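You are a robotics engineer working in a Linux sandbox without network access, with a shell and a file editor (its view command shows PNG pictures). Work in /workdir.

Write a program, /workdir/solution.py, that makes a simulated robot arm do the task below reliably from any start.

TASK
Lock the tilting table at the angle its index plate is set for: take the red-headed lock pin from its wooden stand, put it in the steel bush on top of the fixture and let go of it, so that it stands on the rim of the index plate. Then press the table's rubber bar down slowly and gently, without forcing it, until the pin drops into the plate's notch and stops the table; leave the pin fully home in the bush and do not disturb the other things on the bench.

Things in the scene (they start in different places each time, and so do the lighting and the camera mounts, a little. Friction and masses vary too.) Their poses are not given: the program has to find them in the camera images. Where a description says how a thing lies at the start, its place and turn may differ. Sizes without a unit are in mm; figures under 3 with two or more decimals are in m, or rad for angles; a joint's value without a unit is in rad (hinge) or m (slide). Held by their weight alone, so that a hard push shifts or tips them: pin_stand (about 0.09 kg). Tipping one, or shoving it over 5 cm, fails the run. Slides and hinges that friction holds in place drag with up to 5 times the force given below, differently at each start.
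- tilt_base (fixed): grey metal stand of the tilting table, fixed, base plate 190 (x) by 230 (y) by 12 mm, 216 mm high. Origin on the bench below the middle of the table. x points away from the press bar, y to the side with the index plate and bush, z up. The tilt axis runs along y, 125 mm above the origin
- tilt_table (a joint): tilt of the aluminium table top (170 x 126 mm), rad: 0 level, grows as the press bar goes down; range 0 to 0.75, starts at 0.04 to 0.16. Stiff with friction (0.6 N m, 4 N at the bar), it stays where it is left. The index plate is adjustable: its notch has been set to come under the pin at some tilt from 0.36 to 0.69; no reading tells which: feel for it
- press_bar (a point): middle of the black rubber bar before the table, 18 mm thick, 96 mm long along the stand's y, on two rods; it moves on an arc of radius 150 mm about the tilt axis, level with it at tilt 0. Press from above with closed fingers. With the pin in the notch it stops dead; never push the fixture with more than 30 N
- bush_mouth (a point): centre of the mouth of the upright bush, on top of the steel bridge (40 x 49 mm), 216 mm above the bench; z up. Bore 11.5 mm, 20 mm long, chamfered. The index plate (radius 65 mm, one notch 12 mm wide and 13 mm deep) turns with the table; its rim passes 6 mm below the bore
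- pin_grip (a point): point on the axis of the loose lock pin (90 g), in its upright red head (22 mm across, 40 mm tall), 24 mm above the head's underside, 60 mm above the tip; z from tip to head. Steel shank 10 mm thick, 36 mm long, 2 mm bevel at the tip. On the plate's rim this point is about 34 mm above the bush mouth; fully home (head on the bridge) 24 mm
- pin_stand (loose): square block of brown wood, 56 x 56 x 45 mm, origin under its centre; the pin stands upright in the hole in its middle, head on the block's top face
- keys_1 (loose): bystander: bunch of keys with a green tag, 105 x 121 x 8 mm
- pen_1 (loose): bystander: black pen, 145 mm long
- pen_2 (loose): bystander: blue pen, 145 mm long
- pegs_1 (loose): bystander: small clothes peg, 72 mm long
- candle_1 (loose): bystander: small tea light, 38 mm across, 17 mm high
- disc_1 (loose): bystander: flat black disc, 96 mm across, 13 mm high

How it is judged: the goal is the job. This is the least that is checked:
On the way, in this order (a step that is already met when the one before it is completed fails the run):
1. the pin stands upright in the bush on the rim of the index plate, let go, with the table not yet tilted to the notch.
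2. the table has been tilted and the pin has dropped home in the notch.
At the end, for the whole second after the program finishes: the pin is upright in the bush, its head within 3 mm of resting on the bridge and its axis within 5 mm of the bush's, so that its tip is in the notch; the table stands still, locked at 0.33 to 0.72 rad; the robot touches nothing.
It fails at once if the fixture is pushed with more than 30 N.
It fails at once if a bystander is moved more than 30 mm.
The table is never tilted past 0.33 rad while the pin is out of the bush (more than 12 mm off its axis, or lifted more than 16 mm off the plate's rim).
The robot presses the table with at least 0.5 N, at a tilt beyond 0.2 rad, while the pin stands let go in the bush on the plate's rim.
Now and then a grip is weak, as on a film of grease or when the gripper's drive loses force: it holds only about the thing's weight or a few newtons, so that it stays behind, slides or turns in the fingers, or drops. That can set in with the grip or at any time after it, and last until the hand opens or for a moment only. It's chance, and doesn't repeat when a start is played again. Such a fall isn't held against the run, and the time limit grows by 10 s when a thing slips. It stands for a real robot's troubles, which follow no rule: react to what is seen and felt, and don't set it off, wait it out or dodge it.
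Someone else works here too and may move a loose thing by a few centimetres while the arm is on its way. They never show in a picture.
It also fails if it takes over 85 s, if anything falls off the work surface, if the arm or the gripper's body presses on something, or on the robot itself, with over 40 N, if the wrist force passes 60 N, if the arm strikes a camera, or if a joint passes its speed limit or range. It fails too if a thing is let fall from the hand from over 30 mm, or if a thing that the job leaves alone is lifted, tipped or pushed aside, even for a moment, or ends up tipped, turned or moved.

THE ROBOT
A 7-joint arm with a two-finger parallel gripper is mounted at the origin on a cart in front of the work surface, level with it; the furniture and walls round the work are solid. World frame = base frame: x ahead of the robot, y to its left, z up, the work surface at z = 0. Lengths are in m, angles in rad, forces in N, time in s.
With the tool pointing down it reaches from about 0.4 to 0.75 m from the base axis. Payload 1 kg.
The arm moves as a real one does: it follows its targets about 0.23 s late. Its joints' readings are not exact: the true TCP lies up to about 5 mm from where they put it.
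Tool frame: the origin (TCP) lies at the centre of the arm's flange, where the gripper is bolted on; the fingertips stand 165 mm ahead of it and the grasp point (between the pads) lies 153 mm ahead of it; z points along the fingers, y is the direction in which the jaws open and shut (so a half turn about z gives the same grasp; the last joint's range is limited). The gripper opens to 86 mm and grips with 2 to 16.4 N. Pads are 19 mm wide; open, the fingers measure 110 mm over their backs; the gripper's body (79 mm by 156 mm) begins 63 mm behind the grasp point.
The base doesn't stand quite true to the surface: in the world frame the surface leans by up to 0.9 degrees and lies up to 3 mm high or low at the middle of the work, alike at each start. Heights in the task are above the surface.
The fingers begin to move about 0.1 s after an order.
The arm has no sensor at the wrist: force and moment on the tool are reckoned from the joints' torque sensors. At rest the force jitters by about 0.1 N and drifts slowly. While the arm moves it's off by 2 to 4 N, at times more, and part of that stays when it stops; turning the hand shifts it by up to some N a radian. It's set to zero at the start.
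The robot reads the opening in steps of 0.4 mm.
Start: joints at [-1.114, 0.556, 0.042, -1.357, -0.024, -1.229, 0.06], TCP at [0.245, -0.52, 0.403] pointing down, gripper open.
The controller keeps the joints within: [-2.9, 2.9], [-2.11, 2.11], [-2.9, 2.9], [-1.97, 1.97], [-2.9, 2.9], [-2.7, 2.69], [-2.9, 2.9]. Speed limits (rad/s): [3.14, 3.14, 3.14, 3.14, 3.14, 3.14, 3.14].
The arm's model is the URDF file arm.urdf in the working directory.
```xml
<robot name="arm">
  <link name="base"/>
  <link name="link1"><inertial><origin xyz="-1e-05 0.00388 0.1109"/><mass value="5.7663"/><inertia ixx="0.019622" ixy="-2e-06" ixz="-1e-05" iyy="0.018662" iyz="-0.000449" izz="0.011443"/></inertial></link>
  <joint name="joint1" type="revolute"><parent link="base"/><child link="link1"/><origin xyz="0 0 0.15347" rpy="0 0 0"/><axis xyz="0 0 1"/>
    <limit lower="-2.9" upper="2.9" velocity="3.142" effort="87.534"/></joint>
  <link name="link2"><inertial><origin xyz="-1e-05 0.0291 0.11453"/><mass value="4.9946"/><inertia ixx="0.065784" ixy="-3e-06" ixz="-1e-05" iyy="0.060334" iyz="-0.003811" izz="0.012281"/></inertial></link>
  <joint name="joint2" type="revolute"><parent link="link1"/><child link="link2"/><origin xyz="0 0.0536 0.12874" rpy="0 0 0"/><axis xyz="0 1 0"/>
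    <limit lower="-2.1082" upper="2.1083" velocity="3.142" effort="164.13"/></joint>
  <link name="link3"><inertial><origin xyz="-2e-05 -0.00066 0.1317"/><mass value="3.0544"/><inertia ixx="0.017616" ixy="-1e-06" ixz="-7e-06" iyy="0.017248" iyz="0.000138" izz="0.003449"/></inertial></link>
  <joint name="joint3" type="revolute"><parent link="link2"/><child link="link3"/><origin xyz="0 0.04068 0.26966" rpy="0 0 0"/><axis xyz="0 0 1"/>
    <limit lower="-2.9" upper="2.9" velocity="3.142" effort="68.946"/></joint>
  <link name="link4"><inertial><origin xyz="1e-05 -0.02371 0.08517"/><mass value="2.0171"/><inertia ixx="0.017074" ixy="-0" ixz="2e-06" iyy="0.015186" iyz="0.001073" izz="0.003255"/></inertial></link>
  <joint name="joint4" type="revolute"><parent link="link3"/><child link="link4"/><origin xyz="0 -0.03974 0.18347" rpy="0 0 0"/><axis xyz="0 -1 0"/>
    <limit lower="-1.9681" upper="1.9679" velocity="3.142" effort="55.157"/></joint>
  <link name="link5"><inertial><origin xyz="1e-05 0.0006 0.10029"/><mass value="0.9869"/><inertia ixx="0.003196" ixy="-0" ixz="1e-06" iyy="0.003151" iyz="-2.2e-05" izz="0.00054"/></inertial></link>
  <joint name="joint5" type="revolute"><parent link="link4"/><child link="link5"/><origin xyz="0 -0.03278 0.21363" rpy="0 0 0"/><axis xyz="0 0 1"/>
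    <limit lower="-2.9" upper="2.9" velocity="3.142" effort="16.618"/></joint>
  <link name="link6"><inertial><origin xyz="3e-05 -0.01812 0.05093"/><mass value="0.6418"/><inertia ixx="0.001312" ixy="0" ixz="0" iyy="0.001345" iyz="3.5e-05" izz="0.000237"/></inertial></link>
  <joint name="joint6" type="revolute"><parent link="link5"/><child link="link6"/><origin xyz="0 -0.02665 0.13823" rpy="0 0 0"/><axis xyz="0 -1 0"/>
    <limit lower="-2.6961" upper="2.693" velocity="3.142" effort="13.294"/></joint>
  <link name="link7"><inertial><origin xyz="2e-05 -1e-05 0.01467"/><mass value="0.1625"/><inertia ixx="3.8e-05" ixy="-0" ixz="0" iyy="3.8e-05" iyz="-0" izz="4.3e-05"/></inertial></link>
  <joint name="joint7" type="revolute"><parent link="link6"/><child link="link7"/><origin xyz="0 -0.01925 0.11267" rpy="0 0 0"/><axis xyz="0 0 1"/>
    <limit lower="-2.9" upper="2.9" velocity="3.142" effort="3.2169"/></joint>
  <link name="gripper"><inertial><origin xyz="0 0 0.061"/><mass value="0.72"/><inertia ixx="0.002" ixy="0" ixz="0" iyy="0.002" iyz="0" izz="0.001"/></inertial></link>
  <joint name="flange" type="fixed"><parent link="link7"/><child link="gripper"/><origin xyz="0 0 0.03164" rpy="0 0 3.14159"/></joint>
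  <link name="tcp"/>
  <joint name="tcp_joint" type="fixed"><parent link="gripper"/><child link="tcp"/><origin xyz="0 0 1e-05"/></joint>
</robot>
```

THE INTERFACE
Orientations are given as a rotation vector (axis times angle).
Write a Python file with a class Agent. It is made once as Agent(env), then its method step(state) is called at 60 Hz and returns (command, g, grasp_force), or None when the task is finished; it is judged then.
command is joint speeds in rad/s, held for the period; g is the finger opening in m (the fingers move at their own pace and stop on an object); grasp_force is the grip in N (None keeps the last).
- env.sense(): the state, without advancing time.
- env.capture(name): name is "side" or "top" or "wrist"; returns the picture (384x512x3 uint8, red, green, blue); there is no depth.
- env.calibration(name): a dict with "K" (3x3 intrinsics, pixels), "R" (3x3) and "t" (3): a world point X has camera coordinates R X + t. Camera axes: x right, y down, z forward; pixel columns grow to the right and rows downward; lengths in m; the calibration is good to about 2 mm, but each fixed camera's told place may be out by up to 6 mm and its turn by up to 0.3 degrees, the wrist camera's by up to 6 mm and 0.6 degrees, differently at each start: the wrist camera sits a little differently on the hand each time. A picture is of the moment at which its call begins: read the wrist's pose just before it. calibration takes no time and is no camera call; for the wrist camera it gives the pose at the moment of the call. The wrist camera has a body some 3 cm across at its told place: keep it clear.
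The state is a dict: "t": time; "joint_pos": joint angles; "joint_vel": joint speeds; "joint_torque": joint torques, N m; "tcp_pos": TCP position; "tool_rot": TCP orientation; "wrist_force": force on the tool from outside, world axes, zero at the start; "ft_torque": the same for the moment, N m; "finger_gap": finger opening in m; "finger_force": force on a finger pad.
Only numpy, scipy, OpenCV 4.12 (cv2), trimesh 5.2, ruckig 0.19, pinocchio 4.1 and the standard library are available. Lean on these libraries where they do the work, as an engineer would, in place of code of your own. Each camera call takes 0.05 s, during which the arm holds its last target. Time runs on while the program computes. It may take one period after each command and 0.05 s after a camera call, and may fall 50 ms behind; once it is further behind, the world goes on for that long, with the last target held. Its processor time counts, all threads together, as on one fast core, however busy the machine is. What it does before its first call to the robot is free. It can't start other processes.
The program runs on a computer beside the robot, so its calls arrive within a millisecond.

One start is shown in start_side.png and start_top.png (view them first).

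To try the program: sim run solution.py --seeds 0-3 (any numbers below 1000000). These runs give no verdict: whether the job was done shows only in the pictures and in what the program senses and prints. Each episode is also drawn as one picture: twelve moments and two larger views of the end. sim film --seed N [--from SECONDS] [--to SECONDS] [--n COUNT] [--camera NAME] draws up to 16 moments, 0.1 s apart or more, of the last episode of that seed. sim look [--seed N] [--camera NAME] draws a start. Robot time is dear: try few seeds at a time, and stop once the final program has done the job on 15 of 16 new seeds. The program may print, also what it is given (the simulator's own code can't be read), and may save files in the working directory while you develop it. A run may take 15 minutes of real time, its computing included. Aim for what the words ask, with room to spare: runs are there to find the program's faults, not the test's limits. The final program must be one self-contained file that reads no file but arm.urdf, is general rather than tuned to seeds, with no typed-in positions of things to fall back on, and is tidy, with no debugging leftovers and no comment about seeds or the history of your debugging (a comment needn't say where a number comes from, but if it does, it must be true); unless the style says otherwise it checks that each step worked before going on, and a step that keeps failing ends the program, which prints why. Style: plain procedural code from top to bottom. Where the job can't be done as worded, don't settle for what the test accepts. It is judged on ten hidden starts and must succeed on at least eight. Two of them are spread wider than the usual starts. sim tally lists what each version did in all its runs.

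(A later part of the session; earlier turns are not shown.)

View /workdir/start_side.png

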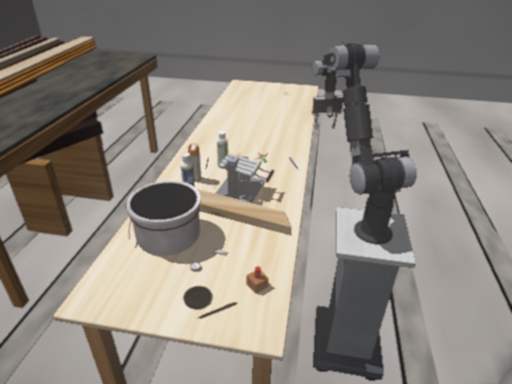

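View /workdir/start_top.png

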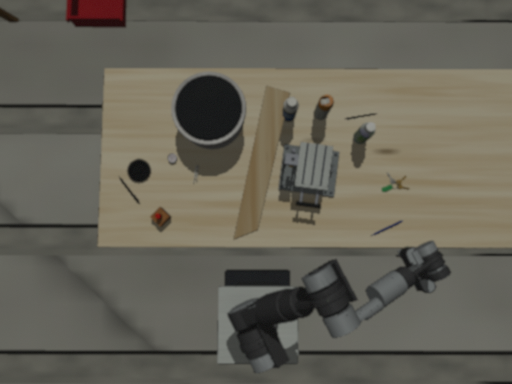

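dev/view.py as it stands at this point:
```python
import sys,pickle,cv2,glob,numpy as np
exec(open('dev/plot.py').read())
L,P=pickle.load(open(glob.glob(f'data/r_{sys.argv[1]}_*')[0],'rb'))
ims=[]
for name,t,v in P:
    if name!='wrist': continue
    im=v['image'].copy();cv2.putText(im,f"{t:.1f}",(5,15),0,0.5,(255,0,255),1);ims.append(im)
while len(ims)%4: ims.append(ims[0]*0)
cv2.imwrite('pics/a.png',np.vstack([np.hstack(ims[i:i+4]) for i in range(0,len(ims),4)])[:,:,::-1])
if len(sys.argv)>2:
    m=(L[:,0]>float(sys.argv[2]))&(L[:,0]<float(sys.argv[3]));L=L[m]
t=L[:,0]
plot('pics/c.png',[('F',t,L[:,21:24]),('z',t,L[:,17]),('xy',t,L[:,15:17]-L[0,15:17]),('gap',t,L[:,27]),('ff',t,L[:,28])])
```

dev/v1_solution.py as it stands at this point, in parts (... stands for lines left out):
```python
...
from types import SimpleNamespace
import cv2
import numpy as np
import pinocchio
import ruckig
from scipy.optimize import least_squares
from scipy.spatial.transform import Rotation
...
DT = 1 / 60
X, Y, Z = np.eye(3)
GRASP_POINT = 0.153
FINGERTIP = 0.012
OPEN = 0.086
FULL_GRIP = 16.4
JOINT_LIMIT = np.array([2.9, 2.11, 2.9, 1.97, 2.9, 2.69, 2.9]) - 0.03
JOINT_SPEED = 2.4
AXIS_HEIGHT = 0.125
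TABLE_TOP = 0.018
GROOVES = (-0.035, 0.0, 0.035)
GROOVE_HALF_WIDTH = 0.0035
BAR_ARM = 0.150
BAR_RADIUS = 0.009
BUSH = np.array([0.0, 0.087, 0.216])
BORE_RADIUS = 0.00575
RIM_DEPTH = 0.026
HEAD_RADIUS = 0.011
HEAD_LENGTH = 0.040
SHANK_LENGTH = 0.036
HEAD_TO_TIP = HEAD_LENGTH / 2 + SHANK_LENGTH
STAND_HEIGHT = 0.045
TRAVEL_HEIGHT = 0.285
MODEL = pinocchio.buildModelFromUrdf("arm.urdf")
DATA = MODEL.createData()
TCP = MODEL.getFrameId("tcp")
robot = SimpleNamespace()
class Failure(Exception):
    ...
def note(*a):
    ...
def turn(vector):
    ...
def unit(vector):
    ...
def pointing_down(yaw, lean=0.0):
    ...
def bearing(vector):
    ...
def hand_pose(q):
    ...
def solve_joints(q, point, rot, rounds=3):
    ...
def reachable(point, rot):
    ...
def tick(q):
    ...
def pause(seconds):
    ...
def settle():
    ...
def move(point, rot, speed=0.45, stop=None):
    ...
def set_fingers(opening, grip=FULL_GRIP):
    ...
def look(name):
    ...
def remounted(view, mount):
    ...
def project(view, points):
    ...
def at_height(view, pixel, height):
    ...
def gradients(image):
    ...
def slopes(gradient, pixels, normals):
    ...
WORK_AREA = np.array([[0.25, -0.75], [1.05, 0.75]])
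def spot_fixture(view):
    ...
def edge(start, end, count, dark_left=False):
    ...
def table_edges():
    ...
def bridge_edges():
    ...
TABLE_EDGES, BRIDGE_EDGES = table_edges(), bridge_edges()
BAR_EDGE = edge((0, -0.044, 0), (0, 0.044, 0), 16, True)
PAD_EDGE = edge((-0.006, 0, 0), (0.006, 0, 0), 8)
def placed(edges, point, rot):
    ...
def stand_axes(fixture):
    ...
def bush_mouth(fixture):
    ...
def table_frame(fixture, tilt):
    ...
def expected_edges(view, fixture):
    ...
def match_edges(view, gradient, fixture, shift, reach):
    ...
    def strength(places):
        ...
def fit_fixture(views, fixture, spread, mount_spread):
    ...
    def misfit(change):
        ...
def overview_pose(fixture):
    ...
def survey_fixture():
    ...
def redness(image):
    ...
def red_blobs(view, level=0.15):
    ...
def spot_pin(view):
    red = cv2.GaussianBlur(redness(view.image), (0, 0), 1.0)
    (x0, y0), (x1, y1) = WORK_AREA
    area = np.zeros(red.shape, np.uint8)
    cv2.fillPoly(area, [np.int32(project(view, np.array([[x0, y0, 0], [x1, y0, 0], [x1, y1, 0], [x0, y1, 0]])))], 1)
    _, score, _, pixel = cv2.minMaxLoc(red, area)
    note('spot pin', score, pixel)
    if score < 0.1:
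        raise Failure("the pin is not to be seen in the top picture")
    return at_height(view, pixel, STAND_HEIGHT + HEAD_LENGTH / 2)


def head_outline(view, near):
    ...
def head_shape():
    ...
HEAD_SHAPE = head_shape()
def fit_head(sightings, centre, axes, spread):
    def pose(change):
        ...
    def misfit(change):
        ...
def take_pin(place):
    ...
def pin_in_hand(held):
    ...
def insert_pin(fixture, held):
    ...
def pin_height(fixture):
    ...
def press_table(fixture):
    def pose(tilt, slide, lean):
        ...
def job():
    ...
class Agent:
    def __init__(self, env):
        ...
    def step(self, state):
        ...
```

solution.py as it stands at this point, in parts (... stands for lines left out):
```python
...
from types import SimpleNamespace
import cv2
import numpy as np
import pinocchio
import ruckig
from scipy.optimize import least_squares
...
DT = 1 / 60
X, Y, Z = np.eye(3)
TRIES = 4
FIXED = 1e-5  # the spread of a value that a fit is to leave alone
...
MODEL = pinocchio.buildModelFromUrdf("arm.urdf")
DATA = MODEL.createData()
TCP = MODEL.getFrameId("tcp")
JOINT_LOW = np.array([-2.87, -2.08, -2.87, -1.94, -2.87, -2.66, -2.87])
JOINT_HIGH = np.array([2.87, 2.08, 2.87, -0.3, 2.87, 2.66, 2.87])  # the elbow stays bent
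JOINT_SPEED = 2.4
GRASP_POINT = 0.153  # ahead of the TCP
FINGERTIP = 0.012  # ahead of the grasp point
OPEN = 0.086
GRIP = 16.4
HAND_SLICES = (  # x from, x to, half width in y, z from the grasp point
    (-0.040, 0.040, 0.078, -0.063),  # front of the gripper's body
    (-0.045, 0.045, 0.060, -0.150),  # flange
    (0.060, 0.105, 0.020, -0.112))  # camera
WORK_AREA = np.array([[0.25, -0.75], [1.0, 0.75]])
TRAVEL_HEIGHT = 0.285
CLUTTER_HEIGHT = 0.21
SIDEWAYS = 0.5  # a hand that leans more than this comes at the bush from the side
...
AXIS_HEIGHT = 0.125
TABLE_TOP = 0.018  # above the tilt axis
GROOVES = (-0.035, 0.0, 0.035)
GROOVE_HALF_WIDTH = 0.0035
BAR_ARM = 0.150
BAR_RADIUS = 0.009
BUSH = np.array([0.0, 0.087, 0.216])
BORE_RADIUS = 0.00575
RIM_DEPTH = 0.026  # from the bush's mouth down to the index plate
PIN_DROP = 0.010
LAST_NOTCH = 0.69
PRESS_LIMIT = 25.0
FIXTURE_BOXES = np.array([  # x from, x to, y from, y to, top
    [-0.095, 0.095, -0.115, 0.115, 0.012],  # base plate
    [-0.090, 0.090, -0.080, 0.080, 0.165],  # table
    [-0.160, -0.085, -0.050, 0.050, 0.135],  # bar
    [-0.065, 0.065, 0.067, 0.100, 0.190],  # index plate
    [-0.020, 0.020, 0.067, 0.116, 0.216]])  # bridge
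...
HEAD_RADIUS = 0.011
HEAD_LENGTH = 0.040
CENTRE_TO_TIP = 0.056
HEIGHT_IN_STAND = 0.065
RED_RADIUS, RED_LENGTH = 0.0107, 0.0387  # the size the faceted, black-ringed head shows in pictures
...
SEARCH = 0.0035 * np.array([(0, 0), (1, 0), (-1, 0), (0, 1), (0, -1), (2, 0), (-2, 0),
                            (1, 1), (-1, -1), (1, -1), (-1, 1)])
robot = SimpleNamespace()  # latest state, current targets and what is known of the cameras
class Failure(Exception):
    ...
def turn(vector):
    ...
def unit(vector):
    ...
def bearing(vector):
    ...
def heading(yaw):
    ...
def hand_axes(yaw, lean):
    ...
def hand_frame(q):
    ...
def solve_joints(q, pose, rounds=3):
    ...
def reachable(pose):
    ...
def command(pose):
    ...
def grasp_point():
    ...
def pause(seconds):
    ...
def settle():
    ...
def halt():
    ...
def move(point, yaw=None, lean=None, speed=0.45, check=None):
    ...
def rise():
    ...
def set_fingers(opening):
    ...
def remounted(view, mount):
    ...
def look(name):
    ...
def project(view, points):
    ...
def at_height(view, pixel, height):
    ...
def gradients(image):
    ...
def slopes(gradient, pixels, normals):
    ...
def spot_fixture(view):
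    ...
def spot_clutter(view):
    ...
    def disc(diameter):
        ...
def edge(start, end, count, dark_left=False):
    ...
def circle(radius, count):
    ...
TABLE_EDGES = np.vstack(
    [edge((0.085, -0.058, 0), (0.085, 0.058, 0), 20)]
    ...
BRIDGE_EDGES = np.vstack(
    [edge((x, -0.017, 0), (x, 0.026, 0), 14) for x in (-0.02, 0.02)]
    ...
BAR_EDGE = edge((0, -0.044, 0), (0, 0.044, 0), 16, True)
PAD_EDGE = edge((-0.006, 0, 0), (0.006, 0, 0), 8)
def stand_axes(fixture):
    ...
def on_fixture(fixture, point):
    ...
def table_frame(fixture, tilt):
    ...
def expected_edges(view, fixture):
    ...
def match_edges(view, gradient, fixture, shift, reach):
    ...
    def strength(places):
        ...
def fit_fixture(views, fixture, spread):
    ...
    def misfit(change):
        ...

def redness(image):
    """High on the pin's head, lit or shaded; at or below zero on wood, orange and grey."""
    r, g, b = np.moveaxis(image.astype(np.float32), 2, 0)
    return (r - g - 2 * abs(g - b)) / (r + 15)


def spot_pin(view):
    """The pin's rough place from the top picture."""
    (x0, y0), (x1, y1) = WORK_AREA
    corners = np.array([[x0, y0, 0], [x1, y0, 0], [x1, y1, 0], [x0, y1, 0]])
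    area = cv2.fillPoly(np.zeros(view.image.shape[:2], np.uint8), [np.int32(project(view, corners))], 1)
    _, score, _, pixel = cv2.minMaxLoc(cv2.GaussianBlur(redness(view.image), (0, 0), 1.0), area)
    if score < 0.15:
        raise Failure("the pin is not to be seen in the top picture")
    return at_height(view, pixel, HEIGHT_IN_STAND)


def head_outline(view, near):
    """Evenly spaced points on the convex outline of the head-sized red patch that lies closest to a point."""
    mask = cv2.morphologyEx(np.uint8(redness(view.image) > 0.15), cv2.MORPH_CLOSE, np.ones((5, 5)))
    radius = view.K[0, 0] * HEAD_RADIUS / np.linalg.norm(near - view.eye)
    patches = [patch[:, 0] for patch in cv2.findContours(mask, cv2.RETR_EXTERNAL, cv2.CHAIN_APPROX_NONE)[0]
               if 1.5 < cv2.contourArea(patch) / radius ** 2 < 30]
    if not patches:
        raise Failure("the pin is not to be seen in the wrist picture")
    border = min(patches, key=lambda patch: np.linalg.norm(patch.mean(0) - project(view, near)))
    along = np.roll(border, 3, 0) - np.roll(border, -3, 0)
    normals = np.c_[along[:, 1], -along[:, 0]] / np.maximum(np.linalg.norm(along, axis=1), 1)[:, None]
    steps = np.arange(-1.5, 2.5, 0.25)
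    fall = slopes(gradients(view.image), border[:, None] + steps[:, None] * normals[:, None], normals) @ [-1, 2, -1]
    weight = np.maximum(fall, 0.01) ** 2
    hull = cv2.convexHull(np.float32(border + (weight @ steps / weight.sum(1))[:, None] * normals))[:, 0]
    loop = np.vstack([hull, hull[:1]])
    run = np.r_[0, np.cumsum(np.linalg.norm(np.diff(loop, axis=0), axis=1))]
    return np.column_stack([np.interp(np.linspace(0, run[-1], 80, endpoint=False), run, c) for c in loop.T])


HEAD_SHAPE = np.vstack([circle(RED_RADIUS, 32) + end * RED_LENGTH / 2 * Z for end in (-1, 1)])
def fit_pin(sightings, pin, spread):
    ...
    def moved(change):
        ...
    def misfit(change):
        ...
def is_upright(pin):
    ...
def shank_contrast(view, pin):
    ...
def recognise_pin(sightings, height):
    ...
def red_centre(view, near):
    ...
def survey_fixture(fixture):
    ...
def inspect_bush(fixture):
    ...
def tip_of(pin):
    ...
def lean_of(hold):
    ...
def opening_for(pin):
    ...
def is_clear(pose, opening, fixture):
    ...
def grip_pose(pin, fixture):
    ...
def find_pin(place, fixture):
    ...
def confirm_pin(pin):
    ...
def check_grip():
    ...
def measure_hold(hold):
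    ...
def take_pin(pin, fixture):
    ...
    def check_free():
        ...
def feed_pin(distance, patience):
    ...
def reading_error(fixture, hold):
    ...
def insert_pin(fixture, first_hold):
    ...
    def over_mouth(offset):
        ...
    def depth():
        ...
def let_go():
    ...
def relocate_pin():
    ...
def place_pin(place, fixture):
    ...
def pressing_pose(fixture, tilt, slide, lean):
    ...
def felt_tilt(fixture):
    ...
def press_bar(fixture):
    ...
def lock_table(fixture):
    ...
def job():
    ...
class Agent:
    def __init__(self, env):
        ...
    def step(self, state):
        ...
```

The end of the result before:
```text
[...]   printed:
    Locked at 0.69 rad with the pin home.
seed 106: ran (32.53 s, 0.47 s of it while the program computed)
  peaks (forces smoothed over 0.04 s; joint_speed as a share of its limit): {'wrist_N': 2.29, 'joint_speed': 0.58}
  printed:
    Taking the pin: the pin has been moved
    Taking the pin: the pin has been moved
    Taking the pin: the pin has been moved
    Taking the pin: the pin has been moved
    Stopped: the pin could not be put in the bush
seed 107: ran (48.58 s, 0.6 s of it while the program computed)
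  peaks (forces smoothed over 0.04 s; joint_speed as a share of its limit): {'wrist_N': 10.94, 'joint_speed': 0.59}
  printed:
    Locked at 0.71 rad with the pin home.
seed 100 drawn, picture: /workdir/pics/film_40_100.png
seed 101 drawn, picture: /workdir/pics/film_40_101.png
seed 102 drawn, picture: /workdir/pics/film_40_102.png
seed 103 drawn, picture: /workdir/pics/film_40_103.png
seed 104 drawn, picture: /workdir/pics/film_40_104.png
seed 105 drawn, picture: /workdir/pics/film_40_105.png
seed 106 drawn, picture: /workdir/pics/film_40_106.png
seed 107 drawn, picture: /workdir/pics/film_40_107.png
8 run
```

```bash
cd /workdir; cat dev/noted.py dev/tail.py > dev/run.py; sim run dev/run.py --seeds 106; python3 dev/view.py 24
```

View /workdir/pics/a.png

```text
seed 106: ran (32.53 s, 0.47 s of it while the program computed)
  peaks (forces smoothed over 0.04 s; joint_speed as a share of its limit): {'wrist_N': 2.29, 'joint_speed': 0.58}
  printed:
    0.0 spot pin 0.5732945799827576 (155, 220)
    0.0 spot [ 4.6323  0.624  -0.248  -0.0524]
    6.5 fit [ 0.6254 -0.2365 -0.003   0.0175  0.0092 -0.0167  0.1646 -0.0013 -0.001   0.0036 -0.     -0.0056 -0.0026] 204.66666666666666 0.18532688570689332
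    10.1 head [0.4068 0.3826 0.0617] [ 0.0002  0.0002 -0.0033 -0.0374  0.0424] 0.12052952273763966
    10.1 head [0.3964 0.3737 0.0093] [-0.0557 -0.0004  0.0134  0.0149 -0.    ] 1.7772278044229284
    11.6 head [0.4071 0.3832 0.0672] [ 0.0024  0.0023  0.0054 -0.0283  0.045 ] 0.3710344037415382
    11.6 head [0.3988 0.3746 0.0521] [-0.0096  0.0001  0.0086 -0.0177 -0.    ] 2.4474995691692136
    12.6 head [0.4034 0.3798 0.0595] [-0.0033 -0.0032 -0.0079 -0.0002  0.0011] 4.689261606054129
    Taking the pin: the pin has been moved
    15.6 head [0.4069 0.3825 0.0614] [ 0.0001  0.     -0.0057 -0.0399  0.0323] 0.08734224931366727
    15.6 head [0.3969 0.3737 0.0118] [-0.0554 -0.0005  0.0132 -0.0421 -0.    ] 1.9487843725554406
    17.2 head [0.4071 0.3832 0.0673] [ 0.0025  0.0024  0.0059 -0.0291  0.0418] 0.32231137112857483
    17.2 head [0.3991 0.3748 0.0541] [-0.0074 -0.0001  0.0081 -0.0093 -0.    ] 2.4600485391511997
    18.2 head [0.4053 0.3819 0.0641] [-0.0016 -0.0012 -0.0033  0.0004  0.0018] 4.222583521228773
    Taking the pin: the pin has been moved
    21.5 head [0.4069 0.3826 0.0617] [ 0.      0.0001 -0.0056 -0.0358  0.0374] 0.09735129697283754
    21.5 head [0.3977 0.3729 0.0109] [-0.0564  0.0004  0.0133 -0.0464 -0.    ] 1.839578553325016
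    23.1 head [0.4072 0.3833 0.0673] [ 0.0024  0.0024  0.0056 -0.0262  0.04  ] 0.37603560792313145
    23.1 head [0.3991 0.3748 0.0532] [-0.0085 -0.      0.0083 -0.0182 -0.    ] 2.341632445381606
    24.2 head [0.4057 0.3823 0.065 ] [-0.0013 -0.0009 -0.0024  0.0002  0.0014] 4.043644616630993
    Taking the pin: the pin has been moved
    27.6 head [0.4069 0.3825 0.0612] [ 0.      0.0001 -0.006  -0.036   0.0341] 0.09872344255494456
    27.6 head [0.3977 0.3727 0.0074] [-0.0599 -0.0004  0.0134  0.0231 -0.    ] 1.759439332807564
    29.2 head [0.4071 0.3833 0.0673] [ 0.0026  0.0025  0.0061 -0.0274  0.0425] 0.3341325151779643
    29.2 head [0.3991 0.3748 0.0538] [-0.0074 -0.0001  0.008  -0.0093 -0.    ] 2.3349033066254266
    30.3 head [0.4036 0.38   0.0599] [-0.0032 -0.0031 -0.0076 -0.0004  0.0008] 4.511688465666794
    Taking the pin: the pin has been moved
    Stopped: the pin could not be put in the bush
    saved /workdir/data/r_24_2471.pkl
seed 106 drawn, picture: /workdir/pics/film_41_106.png
1 run
```

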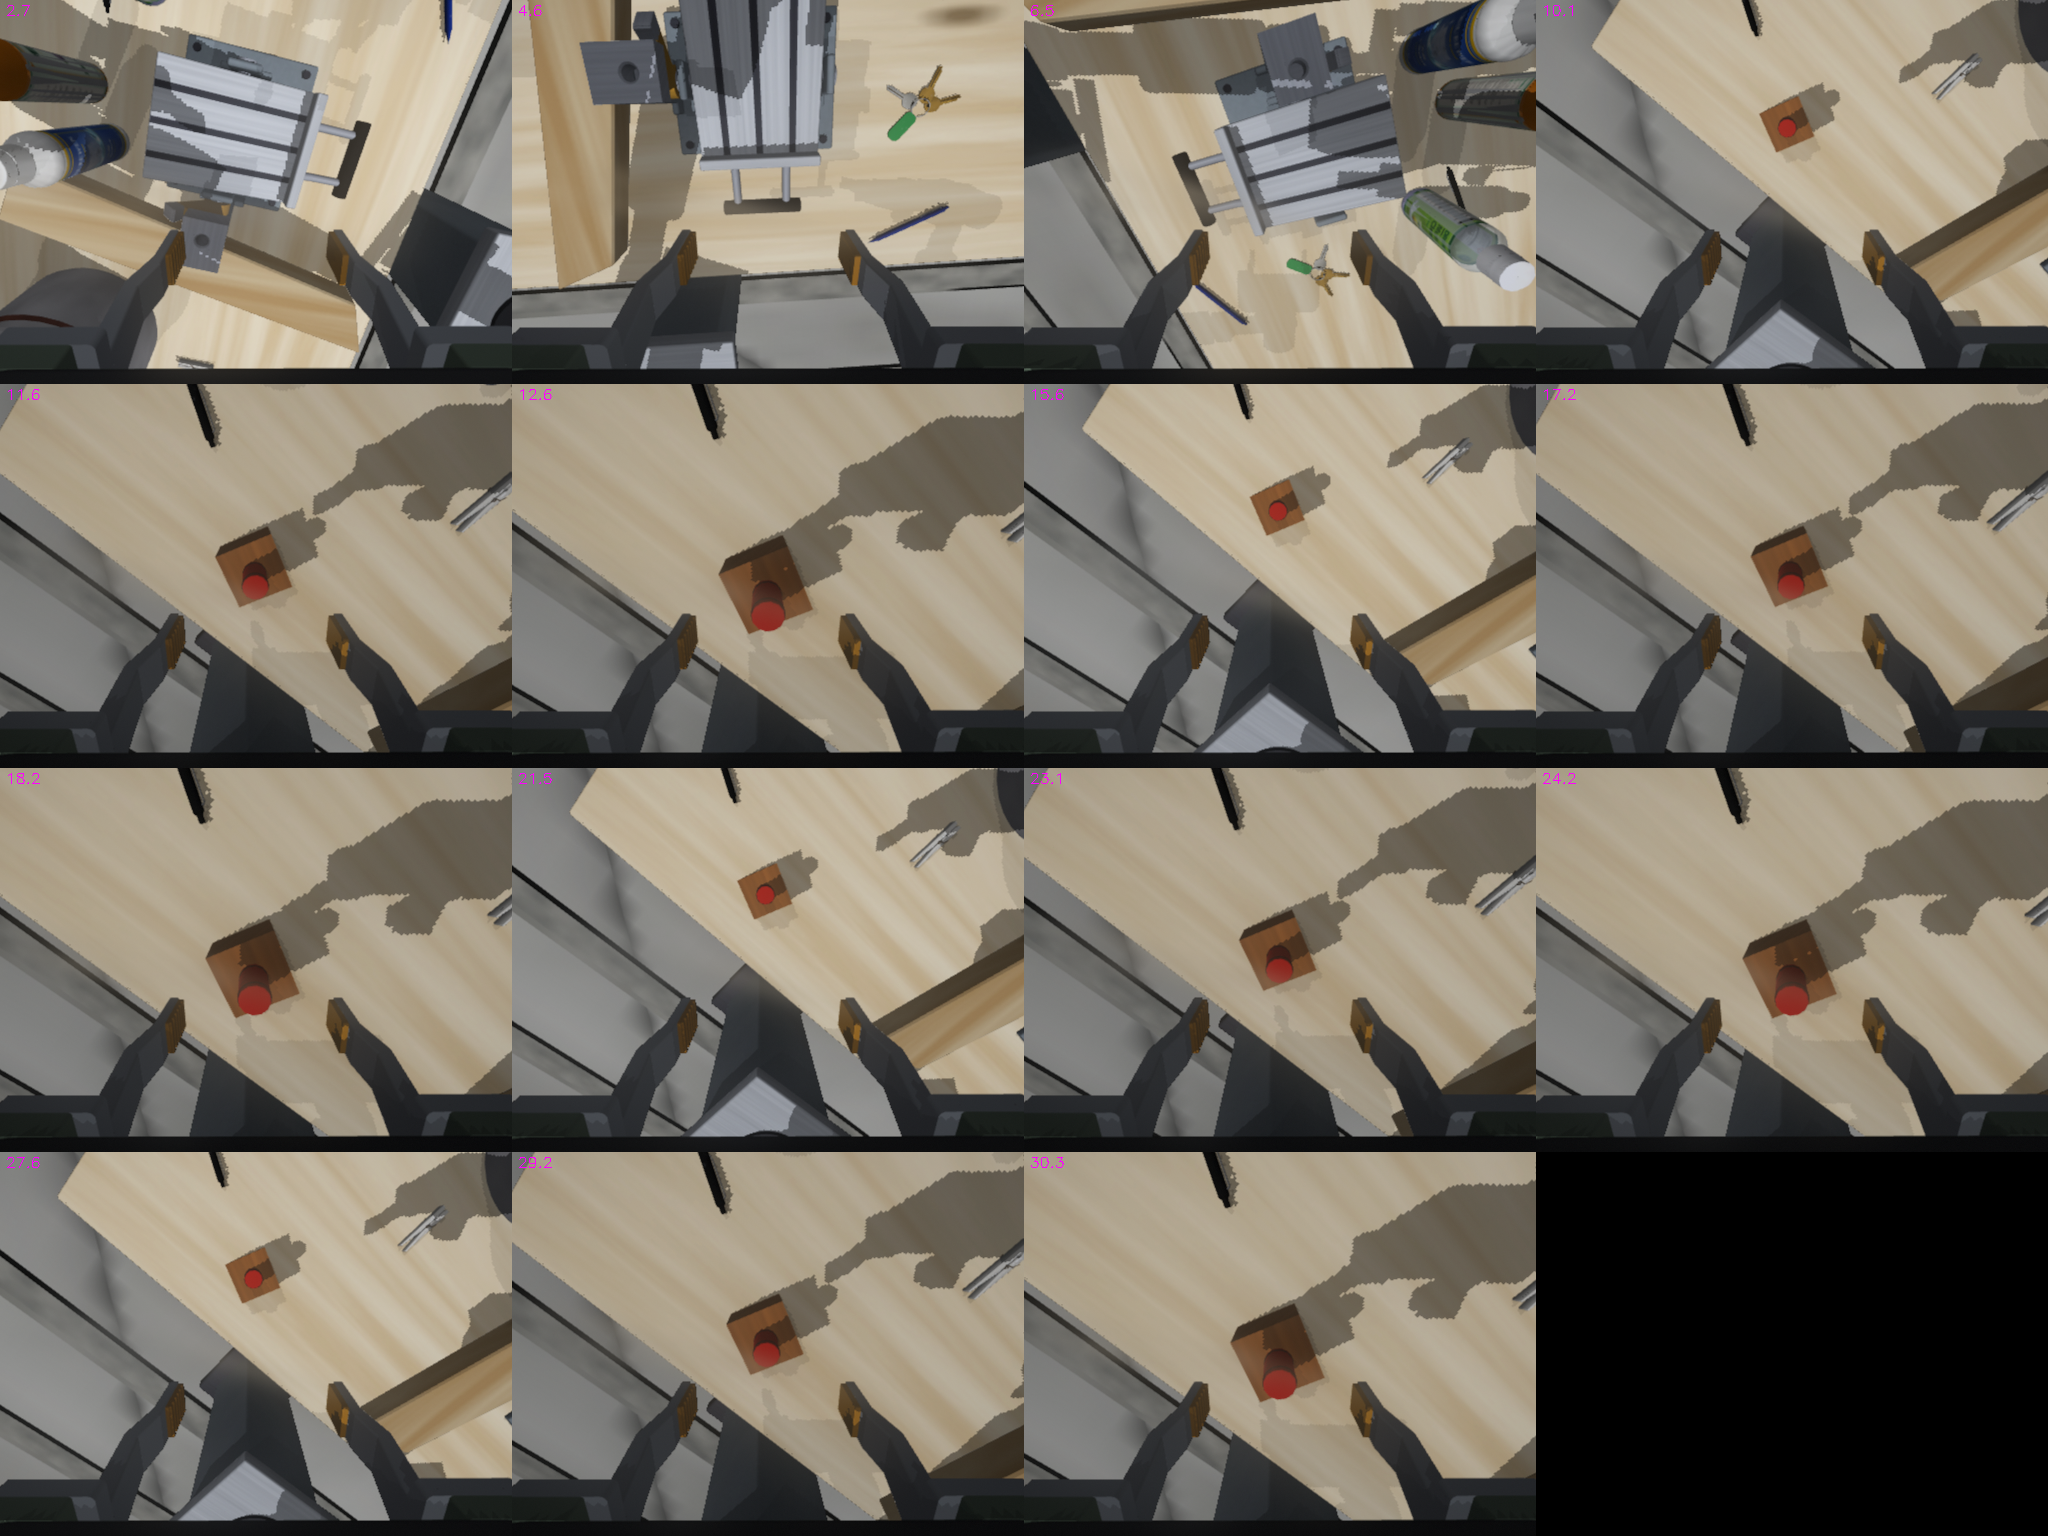

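```bash
cd /workdir; cat > dev/t14.py <<'E'
import sys,glob,pickle
sys.path.insert(0,'.')
import solution as S,numpy as np,cv2
from types import SimpleNamespace as N
np.set_printoptions(precision=2,suppress=True,linewidth=200)
rows=[]
for k,i in ((24,5),(24,4),(1,6),(11,6),(20,6),(5,6)):
    L,P=pickle.load(open(glob.glob(f'data/r_{k}_*')[0],'rb'))
    v=[N(**v) for n,t,v in P if n=='wrist'][i]
    im=v.image[160:310,195:315]
    r=S.redness(im);f=im.astype(np.float32);hue=(f[...,1]-f[...,2])/np.maximum(f[...,0]-f[...,2],1)
    col=lambda a:cv2.applyColorMap(np.uint8(np.clip(a,0,1)*255),cv2.COLORMAP_JET)[...,::-1]
    rows.append(cv2.resize(np.vstack([im,col((r+.3)/.9),col(hue/.7)]),None,fx=2.6,fy=2.6,interpolation=cv2.INTER_NEAREST))
    if (k,i)==(24,5):
        print(np.c_[v.image[170:255:4,256],S.redness(v.image)[170:255:4,256]]);print(np.c_[v.image[215,225:295:4],S.redness(v.image)[215,225:295:4]])
cv2.imwrite('pics/a.png',np.hstack(rows)[:,:,::-1])
E
python3 dev/t14.py
```

View /workdir/pics/a.png

```text
[[ 70.    49.    32.    -0.15]
 [ 77.    52.    33.    -0.14]
 [ 77.    52.    32.    -0.16]
 [ 76.    51.    31.    -0.16]
 [ 74.    49.    30.    -0.15]
 [ 71.    46.    29.    -0.1 ]
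 [ 70.    46.    29.    -0.12]
 [ 52.    30.    25.     0.18]
 [ 61.    33.    25.     0.16]
 [ 66.    37.    29.     0.16]
 [ 69.    41.    32.     0.12]
 [ 64.    47.    36.    -0.06]
 [122.    51.    41.     0.37]
 [136.    52.    42.     0.42]
 [138.    51.    41.     0.44]
 [139.    49.    40.     0.47]
 [140.    45.    37.     0.51]
 [140.    43.    35.     0.52]
 [142.    42.    35.     0.55]
 [145.    51.    43.     0.49]
 [178.   165.   143.    -0.16]
 [179.   166.   144.    -0.16]]
[[121.    89.    63.    -0.15]
 [124.    88.    61.    -0.13]
 [121.    86.    60.    -0.12]
 [118.    82.    57.    -0.11]
 [ 95.    57.    45.     0.13]
 [ 84.    54.    43.     0.08]
 [ 69.    52.    41.    -0.06]
 [ 71.    49.    40.     0.05]
 [ 72.    47.    38.     0.08]
 [ 64.    46.    37.     0.  ]
 [ 69.    45.    36.     0.07]
 [ 70.    43.    34.     0.11]
 [106.    71.    44.    -0.16]
 [119.    78.    48.    -0.14]
 [115.    76.    46.    -0.16]
 [116.    76.    47.    -0.14]
 [113.    75.    46.    -0.16]
 [110.    74.    47.    -0.14]]
```

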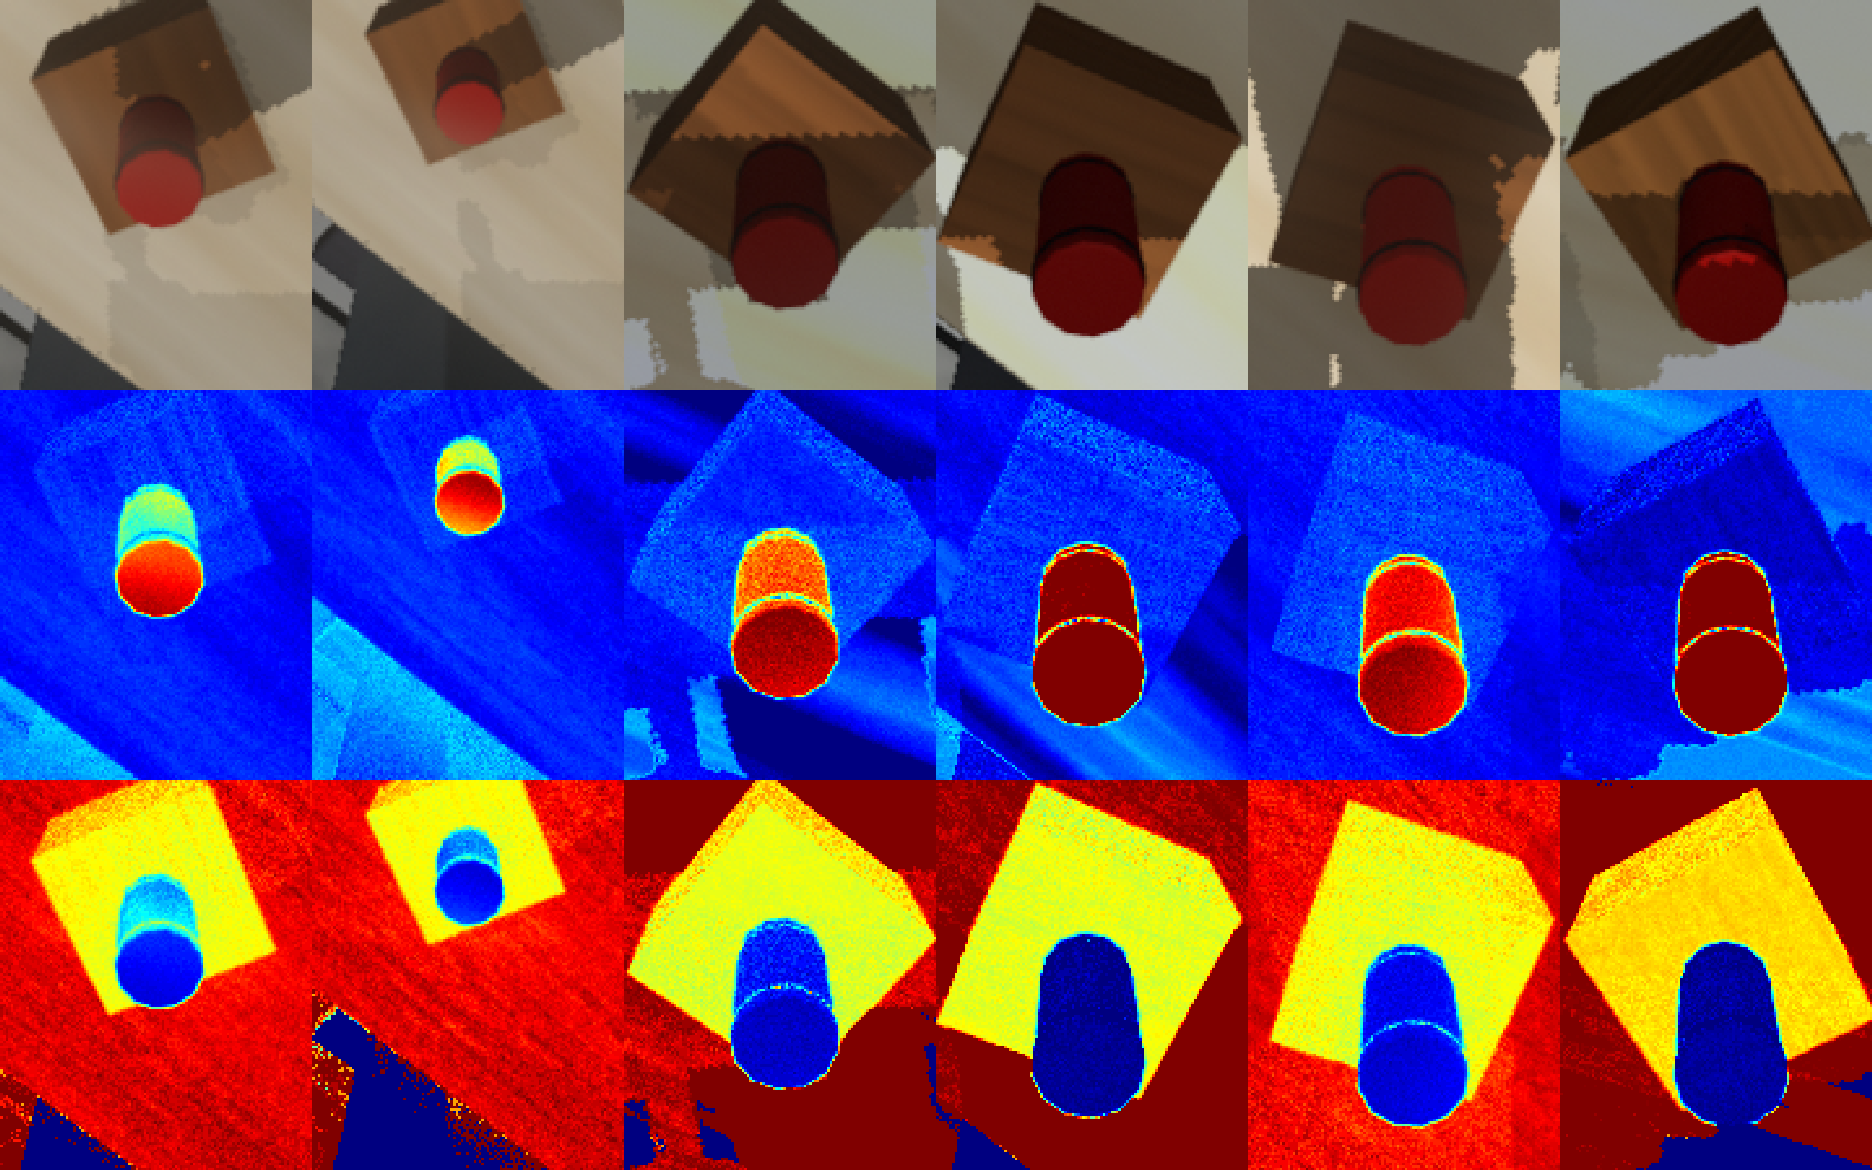

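```bash
cd /workdir; cp solution.py dev/old.py; cat > dev/edit9.py <<'E'
for fn in ('solution.py','dev/noted.py'):
    s=open(fn).read()
    a='''    mask = cv2.morphologyEx(np.uint8(redness(view.image) > 0.15), cv2.MORPH_CLOSE, np.ones((5, 5)))
'''
    assert a in s
    s=s.replace(a,'').replace("cv2.findContours(mask, cv2.RETR_EXTERNAL, cv2.CHAIN_APPROX_NONE)[0]\n               if","contours if")
    s=s.replace("    radius = view.K[0, 0] * HEAD_RADIUS","    contours, _ = cv2.findContours(red_mask(view.image), cv2.RETR_EXTERNAL, cv2.CHAIN_APPROX_NONE)\n    radius = view.K[0, 0] * HEAD_RADIUS")
    s=s.replace("def spot_pin(view):",'''def red_mask(image):
    """What is plainly red, and what is paler but still red in hue, as the head is behind a smudge on the lens."""
    r, g, b = np.moveaxis(cv2.GaussianBlur(image.astype(np.float32), (0, 0), 0.7), 2, 0)
    pale = np.uint8((abs(g - b) < 0.33 * (r - b)) & (r - b > 0.16 * (r + 15)))
    pale = cv2.morphologyEx(pale, cv2.MORPH_OPEN, cv2.getStructuringElement(cv2.MORPH_ELLIPSE, (7, 7)))
    return cv2.morphologyEx(np.uint8(redness(image) > 0.15) | pale, cv2.MORPH_CLOSE, np.ones((5, 5)))


def spot_pin(view):''')
    s=s.replace("if score < 0.15:","if score < 0.1:")
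    open(fn,'w').write(s)
E
python3 dev/edit9.py
cat > dev/t15.py <<'E'
import sys,glob,pickle
sys.path[:0]=['.','dev']
import solution as S,old as O,numpy as np,cv2
from types import SimpleNamespace as N
np.set_printoptions(precision=2,suppress=True,linewidth=200)
def dist(a,b):
    f=lambda a,b:max(abs(cv2.pointPolygonTest(np.float32(b),tuple(map(float,p)),True)) for p in a)
    return max(f(a,b),f(b,a))
res={};bad=[];second=[]
for k in range(1,25):
    L,P=pickle.load(open(glob.glob(f'data/r_{k}_*')[0],'rb'))
    top=N(**P[0][2]);r=cv2.GaussianBlur(S.redness(top.image),(0,0),1.0)[50:270,90:500].copy();_,m,_,l=cv2.minMaxLoc(r);cv2.circle(r,l,8,-1,-1);second.append((m,r.max()))
    for i,v in enumerate([N(**v) for n,t,v in P if n=='wrist']):
        if i<3: continue
        near=v.point+v.axes@[0.02,0,0.03]
        try: o=O.head_outline(v,near)
        except O.Failure: continue
        for al in (0,.15,.3):
            u=N(**vars(v));u.image=np.uint8(v.image*(1-al)+al*np.array([175,160,140]))
            for nm,M in(('new',S),('old',O)):
                try: d=dist(o,M.head_outline(u,near))
                except M.Failure: d=99
                res.setdefault((nm,al),[]).append(d)
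                if nm=='new' and al==0 and d>1.5: bad.append((k,i,round(d,1)))
for k,d in res.items(): print(k,len(d),np.percentile(d,[50,75,90,97]),np.mean(np.array(d)>4))
print(bad);print(np.array(second).T)
L,P=pickle.load(open(glob.glob(f'data/r_24_*')[0],'rb'));W=[N(**v) for n,t,v in P if n=='wrist'];c=np.array([.4071,.3833,.068])
for v in W[3:]: p,e=S.fit_pin([(v,S.head_outline(v,c))],(c,np.eye(3)),[.02,.02,.001,.005,.005]);print((p[0]-c)*1000,round(e,2))
E
OMP_NUM_THREADS=1 python3 dev/t15.py
```

```text
('new', 0) 312 [0.32 0.56 0.73 1.28] 0.01282051282051282
('old', 0) 312 [0. 0. 0. 0.] 0.0
('new', 0.15) 312 [0.32 0.48 0.89 3.16] 0.02564102564102564
('old', 0.15) 312 [0.4  0.9  3.01 8.86] 0.08012820512820513
('new', 0.3) 312 [0.47 1.18 4.37 4.95] 0.10897435897435898
('old', 0.3) 312 [ 2.02  5.59 34.97 99.  ] 0.28846153846153844
[(7, 4, 2.0), (7, 5, 2.9), (17, 5, 1.9), (21, 5, 1.9), (22, 5, 2.6), (24, 5, 22.2), (24, 8, 22.0), (24, 11, 21.9), (24, 14, 21.9)]
[[ 0.49  0.54  0.5   0.48  0.4   0.5   0.54  0.46  0.4   0.55  0.54  0.55  0.54  0.55  0.42  0.62  0.38  0.62  0.38  0.62  0.38  0.52  0.37  0.57]
 [-0.01  0.02 -0.01  0.02 -0.   -0.01 -0.01 -0.01  0.    0.01 -0.01  0.01 -0.01  0.01 -0.02  0.01 -0.04  0.01 -0.04  0.01 -0.04 -0.01  0.01 -0.  ]]
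[ 0.36 -0.13 -0.36] 0.27
[ 0.24  0.24 -0.35] 0.52
[1.04 1.19 1.15] 0.57
[ 0.44 -0.24 -0.29] 0.31
[ 0.2   0.22 -0.3 ] 0.42
[0.93 0.92 0.78] 0.86
[ 0.47 -0.16 -0.33] 0.29
[ 0.28  0.31 -0.23] 0.47
[0.86 0.95 0.69] 0.61
[ 0.46 -0.14 -0.34] 0.3
[ 0.2   0.26 -0.28] 0.47
[0.75 0.8  0.45] 0.73
```

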